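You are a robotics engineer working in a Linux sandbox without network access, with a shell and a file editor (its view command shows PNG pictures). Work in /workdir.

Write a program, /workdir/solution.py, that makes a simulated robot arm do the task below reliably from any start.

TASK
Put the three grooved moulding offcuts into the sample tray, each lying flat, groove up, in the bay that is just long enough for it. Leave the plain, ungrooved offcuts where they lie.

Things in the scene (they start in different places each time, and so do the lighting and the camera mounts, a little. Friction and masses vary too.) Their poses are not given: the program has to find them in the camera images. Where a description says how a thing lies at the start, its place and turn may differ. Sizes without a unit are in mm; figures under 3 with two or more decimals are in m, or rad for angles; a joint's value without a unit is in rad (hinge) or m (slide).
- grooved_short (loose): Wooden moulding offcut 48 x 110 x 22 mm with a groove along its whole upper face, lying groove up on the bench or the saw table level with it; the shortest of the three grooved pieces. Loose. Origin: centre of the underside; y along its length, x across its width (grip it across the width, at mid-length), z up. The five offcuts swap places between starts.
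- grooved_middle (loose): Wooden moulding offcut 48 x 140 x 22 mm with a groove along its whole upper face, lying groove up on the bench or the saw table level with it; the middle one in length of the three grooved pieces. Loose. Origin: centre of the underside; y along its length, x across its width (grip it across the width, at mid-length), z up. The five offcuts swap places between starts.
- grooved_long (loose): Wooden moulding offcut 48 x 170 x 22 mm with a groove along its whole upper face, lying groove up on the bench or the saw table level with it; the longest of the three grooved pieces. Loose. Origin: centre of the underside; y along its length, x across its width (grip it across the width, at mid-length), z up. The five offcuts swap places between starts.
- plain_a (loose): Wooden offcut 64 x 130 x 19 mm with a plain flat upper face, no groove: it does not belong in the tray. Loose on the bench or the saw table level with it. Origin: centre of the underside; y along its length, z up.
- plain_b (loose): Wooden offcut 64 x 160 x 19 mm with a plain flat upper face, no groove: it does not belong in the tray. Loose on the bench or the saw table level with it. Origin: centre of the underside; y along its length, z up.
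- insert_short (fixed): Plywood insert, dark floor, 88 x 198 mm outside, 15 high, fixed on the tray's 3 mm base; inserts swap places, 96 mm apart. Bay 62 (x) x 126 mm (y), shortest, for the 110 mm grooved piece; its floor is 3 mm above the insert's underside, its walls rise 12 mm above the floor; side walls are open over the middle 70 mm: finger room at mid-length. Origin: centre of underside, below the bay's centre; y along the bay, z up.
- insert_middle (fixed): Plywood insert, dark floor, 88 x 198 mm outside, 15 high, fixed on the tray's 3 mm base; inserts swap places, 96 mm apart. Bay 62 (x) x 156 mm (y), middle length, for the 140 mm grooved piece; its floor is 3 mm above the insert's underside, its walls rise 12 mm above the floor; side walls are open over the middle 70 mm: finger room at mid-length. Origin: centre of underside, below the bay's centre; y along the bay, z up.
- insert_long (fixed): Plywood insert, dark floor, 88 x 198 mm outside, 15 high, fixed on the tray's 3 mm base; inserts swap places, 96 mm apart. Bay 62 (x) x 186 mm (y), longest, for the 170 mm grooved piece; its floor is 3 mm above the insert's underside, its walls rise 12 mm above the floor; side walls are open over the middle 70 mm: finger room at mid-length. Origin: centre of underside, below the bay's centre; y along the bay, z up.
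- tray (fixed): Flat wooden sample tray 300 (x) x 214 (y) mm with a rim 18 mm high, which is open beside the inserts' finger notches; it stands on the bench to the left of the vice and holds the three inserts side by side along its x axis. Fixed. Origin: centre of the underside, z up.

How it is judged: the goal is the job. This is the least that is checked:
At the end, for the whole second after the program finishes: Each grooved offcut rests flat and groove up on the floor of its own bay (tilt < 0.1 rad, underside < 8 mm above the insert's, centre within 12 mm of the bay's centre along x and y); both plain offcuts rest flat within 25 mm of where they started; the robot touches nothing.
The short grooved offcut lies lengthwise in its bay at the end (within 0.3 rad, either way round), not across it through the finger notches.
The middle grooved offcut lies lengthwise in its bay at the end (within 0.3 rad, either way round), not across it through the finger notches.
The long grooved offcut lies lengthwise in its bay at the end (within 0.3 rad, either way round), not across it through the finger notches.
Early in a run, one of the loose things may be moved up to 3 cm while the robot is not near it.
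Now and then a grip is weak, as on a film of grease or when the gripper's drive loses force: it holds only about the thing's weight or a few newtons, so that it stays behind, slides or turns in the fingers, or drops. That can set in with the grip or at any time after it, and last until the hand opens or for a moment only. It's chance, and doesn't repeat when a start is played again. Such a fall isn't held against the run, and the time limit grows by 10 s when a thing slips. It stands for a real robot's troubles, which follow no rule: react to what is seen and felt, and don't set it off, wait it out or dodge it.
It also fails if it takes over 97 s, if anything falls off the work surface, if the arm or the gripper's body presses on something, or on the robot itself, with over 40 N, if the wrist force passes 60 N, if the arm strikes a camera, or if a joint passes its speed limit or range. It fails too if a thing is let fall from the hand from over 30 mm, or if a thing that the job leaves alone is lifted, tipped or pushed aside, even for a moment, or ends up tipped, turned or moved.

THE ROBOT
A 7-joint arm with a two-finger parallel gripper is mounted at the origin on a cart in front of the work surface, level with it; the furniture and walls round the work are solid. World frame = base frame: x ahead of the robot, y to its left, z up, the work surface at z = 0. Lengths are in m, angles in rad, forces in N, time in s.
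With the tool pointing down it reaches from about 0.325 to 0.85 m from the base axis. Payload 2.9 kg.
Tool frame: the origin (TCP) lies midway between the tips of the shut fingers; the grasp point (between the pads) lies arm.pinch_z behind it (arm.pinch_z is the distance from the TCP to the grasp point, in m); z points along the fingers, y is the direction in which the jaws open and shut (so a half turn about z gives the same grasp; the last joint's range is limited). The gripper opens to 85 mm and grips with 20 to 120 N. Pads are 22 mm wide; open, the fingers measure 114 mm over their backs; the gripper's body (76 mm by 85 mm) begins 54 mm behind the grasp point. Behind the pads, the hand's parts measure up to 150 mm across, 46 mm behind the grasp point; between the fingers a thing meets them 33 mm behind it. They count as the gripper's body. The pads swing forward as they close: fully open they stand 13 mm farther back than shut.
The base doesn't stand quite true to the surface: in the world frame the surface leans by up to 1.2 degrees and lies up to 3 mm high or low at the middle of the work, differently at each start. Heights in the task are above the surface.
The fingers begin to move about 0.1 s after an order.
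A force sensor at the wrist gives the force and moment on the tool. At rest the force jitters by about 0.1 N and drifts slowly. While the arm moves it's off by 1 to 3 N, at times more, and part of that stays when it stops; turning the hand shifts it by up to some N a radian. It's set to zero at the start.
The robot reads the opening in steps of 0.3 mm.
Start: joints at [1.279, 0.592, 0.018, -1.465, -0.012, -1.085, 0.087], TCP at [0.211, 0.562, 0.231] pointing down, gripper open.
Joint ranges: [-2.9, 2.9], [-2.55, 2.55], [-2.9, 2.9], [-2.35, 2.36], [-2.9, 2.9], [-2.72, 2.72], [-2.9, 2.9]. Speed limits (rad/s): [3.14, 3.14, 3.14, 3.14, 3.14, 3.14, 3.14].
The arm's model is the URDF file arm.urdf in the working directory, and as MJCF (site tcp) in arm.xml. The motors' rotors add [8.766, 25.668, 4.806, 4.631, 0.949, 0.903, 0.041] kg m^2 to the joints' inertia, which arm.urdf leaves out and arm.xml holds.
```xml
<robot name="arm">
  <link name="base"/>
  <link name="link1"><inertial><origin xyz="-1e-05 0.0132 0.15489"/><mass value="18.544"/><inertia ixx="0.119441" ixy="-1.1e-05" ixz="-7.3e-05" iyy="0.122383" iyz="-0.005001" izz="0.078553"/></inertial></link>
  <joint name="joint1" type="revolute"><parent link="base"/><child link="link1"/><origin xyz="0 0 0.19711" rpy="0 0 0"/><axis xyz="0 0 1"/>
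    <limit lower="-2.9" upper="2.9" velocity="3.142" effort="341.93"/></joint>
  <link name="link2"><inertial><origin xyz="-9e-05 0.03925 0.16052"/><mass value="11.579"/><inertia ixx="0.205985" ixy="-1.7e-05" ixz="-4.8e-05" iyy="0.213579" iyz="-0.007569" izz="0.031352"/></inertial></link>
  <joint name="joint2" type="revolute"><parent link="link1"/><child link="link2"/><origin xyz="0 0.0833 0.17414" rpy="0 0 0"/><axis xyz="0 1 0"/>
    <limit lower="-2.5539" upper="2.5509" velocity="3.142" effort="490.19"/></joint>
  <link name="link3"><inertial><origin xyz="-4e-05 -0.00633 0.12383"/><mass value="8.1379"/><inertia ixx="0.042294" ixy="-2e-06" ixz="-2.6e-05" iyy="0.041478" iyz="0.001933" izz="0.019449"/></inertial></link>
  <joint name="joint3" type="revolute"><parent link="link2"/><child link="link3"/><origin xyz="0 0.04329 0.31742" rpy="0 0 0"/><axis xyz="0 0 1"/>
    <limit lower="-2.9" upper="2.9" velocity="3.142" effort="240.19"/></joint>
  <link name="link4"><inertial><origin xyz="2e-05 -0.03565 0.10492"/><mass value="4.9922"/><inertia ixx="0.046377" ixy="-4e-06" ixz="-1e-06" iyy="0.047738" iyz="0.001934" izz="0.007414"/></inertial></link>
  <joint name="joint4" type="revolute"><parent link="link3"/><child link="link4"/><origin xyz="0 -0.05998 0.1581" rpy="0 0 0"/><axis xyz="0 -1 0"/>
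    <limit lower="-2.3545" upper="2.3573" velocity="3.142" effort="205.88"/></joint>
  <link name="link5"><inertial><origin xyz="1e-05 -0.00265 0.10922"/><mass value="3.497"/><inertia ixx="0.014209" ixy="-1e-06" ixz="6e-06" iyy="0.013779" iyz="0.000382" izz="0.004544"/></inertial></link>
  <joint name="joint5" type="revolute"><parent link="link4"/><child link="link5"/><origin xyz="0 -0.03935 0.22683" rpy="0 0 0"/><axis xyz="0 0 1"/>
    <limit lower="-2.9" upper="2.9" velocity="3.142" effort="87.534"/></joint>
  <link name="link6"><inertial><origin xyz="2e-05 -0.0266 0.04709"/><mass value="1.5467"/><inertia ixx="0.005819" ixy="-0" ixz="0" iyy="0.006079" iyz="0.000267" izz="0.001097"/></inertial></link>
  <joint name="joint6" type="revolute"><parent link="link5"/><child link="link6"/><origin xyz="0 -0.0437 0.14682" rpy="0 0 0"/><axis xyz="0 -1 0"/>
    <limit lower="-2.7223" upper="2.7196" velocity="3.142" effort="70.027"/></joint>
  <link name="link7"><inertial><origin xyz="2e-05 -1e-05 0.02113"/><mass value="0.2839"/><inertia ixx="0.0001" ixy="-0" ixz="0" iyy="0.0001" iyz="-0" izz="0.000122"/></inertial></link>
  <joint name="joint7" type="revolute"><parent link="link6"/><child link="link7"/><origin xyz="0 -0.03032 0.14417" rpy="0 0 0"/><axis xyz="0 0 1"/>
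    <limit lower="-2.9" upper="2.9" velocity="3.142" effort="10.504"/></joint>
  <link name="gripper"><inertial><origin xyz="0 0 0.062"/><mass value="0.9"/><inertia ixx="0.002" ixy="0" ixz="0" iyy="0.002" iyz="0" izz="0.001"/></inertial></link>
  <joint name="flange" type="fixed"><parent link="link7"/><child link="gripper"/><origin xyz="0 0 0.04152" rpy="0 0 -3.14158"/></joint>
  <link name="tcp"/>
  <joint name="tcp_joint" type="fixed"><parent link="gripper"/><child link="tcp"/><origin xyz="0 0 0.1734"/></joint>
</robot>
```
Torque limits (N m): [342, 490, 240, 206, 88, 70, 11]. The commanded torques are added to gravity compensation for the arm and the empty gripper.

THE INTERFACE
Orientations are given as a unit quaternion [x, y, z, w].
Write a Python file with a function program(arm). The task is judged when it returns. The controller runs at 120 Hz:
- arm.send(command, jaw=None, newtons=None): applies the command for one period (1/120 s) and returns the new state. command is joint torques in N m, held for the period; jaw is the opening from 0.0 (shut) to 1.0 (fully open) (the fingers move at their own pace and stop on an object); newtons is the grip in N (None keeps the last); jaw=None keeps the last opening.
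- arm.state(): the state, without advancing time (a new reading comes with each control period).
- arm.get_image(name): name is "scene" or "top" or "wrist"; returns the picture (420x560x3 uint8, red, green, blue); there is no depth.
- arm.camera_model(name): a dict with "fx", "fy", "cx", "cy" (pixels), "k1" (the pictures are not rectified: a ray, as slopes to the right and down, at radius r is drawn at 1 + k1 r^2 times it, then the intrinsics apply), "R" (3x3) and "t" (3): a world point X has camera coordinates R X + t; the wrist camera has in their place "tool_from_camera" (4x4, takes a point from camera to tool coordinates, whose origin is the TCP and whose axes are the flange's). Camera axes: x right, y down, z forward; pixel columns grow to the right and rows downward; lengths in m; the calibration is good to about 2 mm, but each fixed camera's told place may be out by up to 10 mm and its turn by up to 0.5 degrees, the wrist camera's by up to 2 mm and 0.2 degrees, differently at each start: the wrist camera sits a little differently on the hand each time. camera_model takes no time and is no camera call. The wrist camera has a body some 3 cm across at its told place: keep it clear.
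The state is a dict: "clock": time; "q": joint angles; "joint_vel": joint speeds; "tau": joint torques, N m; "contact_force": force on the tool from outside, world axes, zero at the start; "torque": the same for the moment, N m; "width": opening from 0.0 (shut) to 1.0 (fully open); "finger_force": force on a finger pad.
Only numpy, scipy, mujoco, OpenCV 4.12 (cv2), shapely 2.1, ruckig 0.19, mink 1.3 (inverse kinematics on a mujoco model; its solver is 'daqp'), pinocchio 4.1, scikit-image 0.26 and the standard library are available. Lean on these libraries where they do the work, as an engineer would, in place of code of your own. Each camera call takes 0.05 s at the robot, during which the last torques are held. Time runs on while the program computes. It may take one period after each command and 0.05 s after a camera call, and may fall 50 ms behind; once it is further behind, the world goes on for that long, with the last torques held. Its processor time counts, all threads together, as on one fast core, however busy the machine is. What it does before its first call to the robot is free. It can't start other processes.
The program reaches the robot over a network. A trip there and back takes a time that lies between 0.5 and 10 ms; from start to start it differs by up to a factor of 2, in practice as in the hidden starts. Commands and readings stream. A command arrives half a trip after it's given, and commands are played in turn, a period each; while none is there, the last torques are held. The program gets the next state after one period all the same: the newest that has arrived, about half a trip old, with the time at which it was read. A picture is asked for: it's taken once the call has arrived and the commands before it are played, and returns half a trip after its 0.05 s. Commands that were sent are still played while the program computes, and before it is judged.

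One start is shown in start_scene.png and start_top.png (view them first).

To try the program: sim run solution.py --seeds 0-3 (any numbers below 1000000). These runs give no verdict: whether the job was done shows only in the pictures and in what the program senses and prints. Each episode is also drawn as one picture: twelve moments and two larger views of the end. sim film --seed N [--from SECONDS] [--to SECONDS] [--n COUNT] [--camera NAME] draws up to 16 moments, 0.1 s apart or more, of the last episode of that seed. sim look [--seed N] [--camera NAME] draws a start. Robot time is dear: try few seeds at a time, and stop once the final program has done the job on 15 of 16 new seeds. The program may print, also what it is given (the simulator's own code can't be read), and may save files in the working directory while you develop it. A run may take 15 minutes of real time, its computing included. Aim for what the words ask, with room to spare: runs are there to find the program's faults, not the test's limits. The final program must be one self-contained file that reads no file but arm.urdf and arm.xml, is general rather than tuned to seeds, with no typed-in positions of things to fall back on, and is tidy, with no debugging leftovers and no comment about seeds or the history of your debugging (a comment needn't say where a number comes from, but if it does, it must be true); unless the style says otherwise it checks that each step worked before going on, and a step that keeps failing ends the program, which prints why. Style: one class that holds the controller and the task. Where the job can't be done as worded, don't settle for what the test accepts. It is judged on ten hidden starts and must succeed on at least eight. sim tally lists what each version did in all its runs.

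View /workdir/start_scene.png

View /workdir/start_top.png

```bash
cd /workdir; ls -la; cat arm.xml; sim --help; nproc
```

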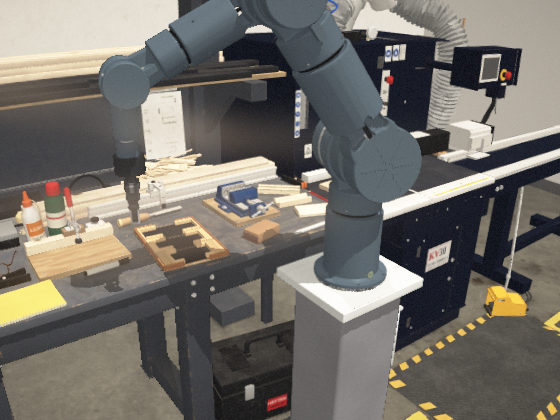

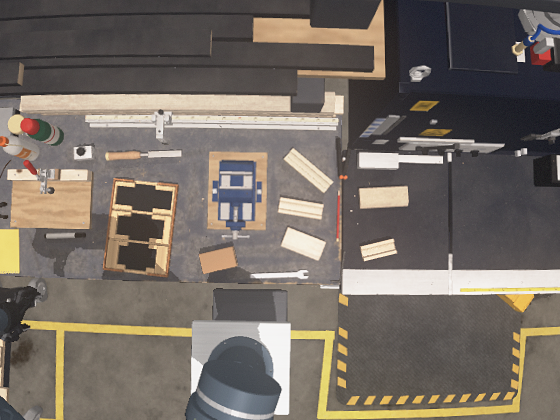

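```text
total 748
drwxr-xr-x  3 agent agent   4096 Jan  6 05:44 .
drwxr-xr-x 23 root  root    4096 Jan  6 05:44 ..
-rw-r--r--  1 agent agent   3506 Jan  1  1970 arm.urdf
-rw-r--r--  1 agent agent   2439 Jan  1  1970 arm.xml
drwxr-xr-x  2 agent agent   4096 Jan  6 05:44 pics
-rw-r--r--  1 agent agent 390564 Jan  1  1970 start_scene.png
-rw-r--r--  1 agent agent 348965 Jan  1  1970 start_top.png
<mujoco model="arm">
  <compiler angle="radian" eulerseq="XYZ"/>
  <worldbody>
    <body name="link1" pos="0 0 0.19711" euler="0 0 0">
      <joint name="joint1" axis="0 0 1" range="-2.9 2.9" armature="8.77"/>
      <inertial pos="-1e-05 0.0132 0.15489" mass="18.544" fullinertia="0.119441 0.122383 0.078553 -1.1e-05 -7.3e-05 -0.005001"/>
      <body name="link2" pos="0 0.0833 0.17414" euler="0 0 0">
        <joint name="joint2" axis="0 1 0" range="-2.5539 2.5509" armature="25.7"/>
        <inertial pos="-9e-05 0.03925 0.16052" mass="11.579" fullinertia="0.205985 0.213579 0.031352 -1.7e-05 -4.8e-05 -0.007569"/>
        <body name="link3" pos="0 0.04329 0.31742" euler="0 0 0">
          <joint name="joint3" axis="0 0 1" range="-2.9 2.9" armature="4.81"/>
          <inertial pos="-4e-05 -0.00633 0.12383" mass="8.1379" fullinertia="0.042294 0.041478 0.019449 -2e-06 -2.6e-05 0.001933"/>
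          <body name="link4" pos="0 -0.05998 0.1581" euler="0 0 0">
            <joint name="joint4" axis="0 -1 0" range="-2.3545 2.3573" armature="4.63"/>
            <inertial pos="2e-05 -0.03565 0.10492" mass="4.9922" fullinertia="0.046377 0.047738 0.007414 -4e-06 -1e-06 0.001934"/>
            <body name="link5" pos="0 -0.03935 0.22683" euler="0 0 0">
              <joint name="joint5" axis="0 0 1" range="-2.9 2.9" armature="0.949"/>
              <inertial pos="1e-05 -0.00265 0.10922" mass="3.497" fullinertia="0.014209 0.013779 0.004544 -1e-06 6e-06 0.000382"/>
              <body name="link6" pos="0 -0.0437 0.14682" euler="0 0 0">
                <joint name="joint6" axis="0 -1 0" range="-2.7223 2.7196" armature="0.903"/>
                <inertial pos="2e-05 -0.0266 0.04709" mass="1.5467" fullinertia="0.005819 0.006079 0.001097 -0 0 0.000267"/>
                <body name="link7" pos="0 -0.03032 0.14417" euler="0 0 0">
                  <joint name="joint7" axis="0 0 1" range="-2.9 2.9" armature="0.0408"/>
                  <inertial pos="2e-05 -1e-05 0.02113" mass="0.2839" fullinertia="0.0001 0.0001 0.000122 -0 0 -0"/>
                  <body name="gripper" pos="0 0 0.04152" euler="0 0 -3.14158">
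                    <inertial pos="0 0 0.062" mass="0.9" diaginertia="0.002 0.002 0.001"/>
                    <site name="tcp" pos="0 0 0.1734"/>
                  </body>
                </body>
              </body>
            </body>
          </body>
        </body>
      </body>
    </body>
  </worldbody>
</mujoco>usage: sim [-h] {run,look,film,tally} ...

positional arguments:
  {run,look,film,tally}

options:
  -h, --help            show this help message and exit
4
```

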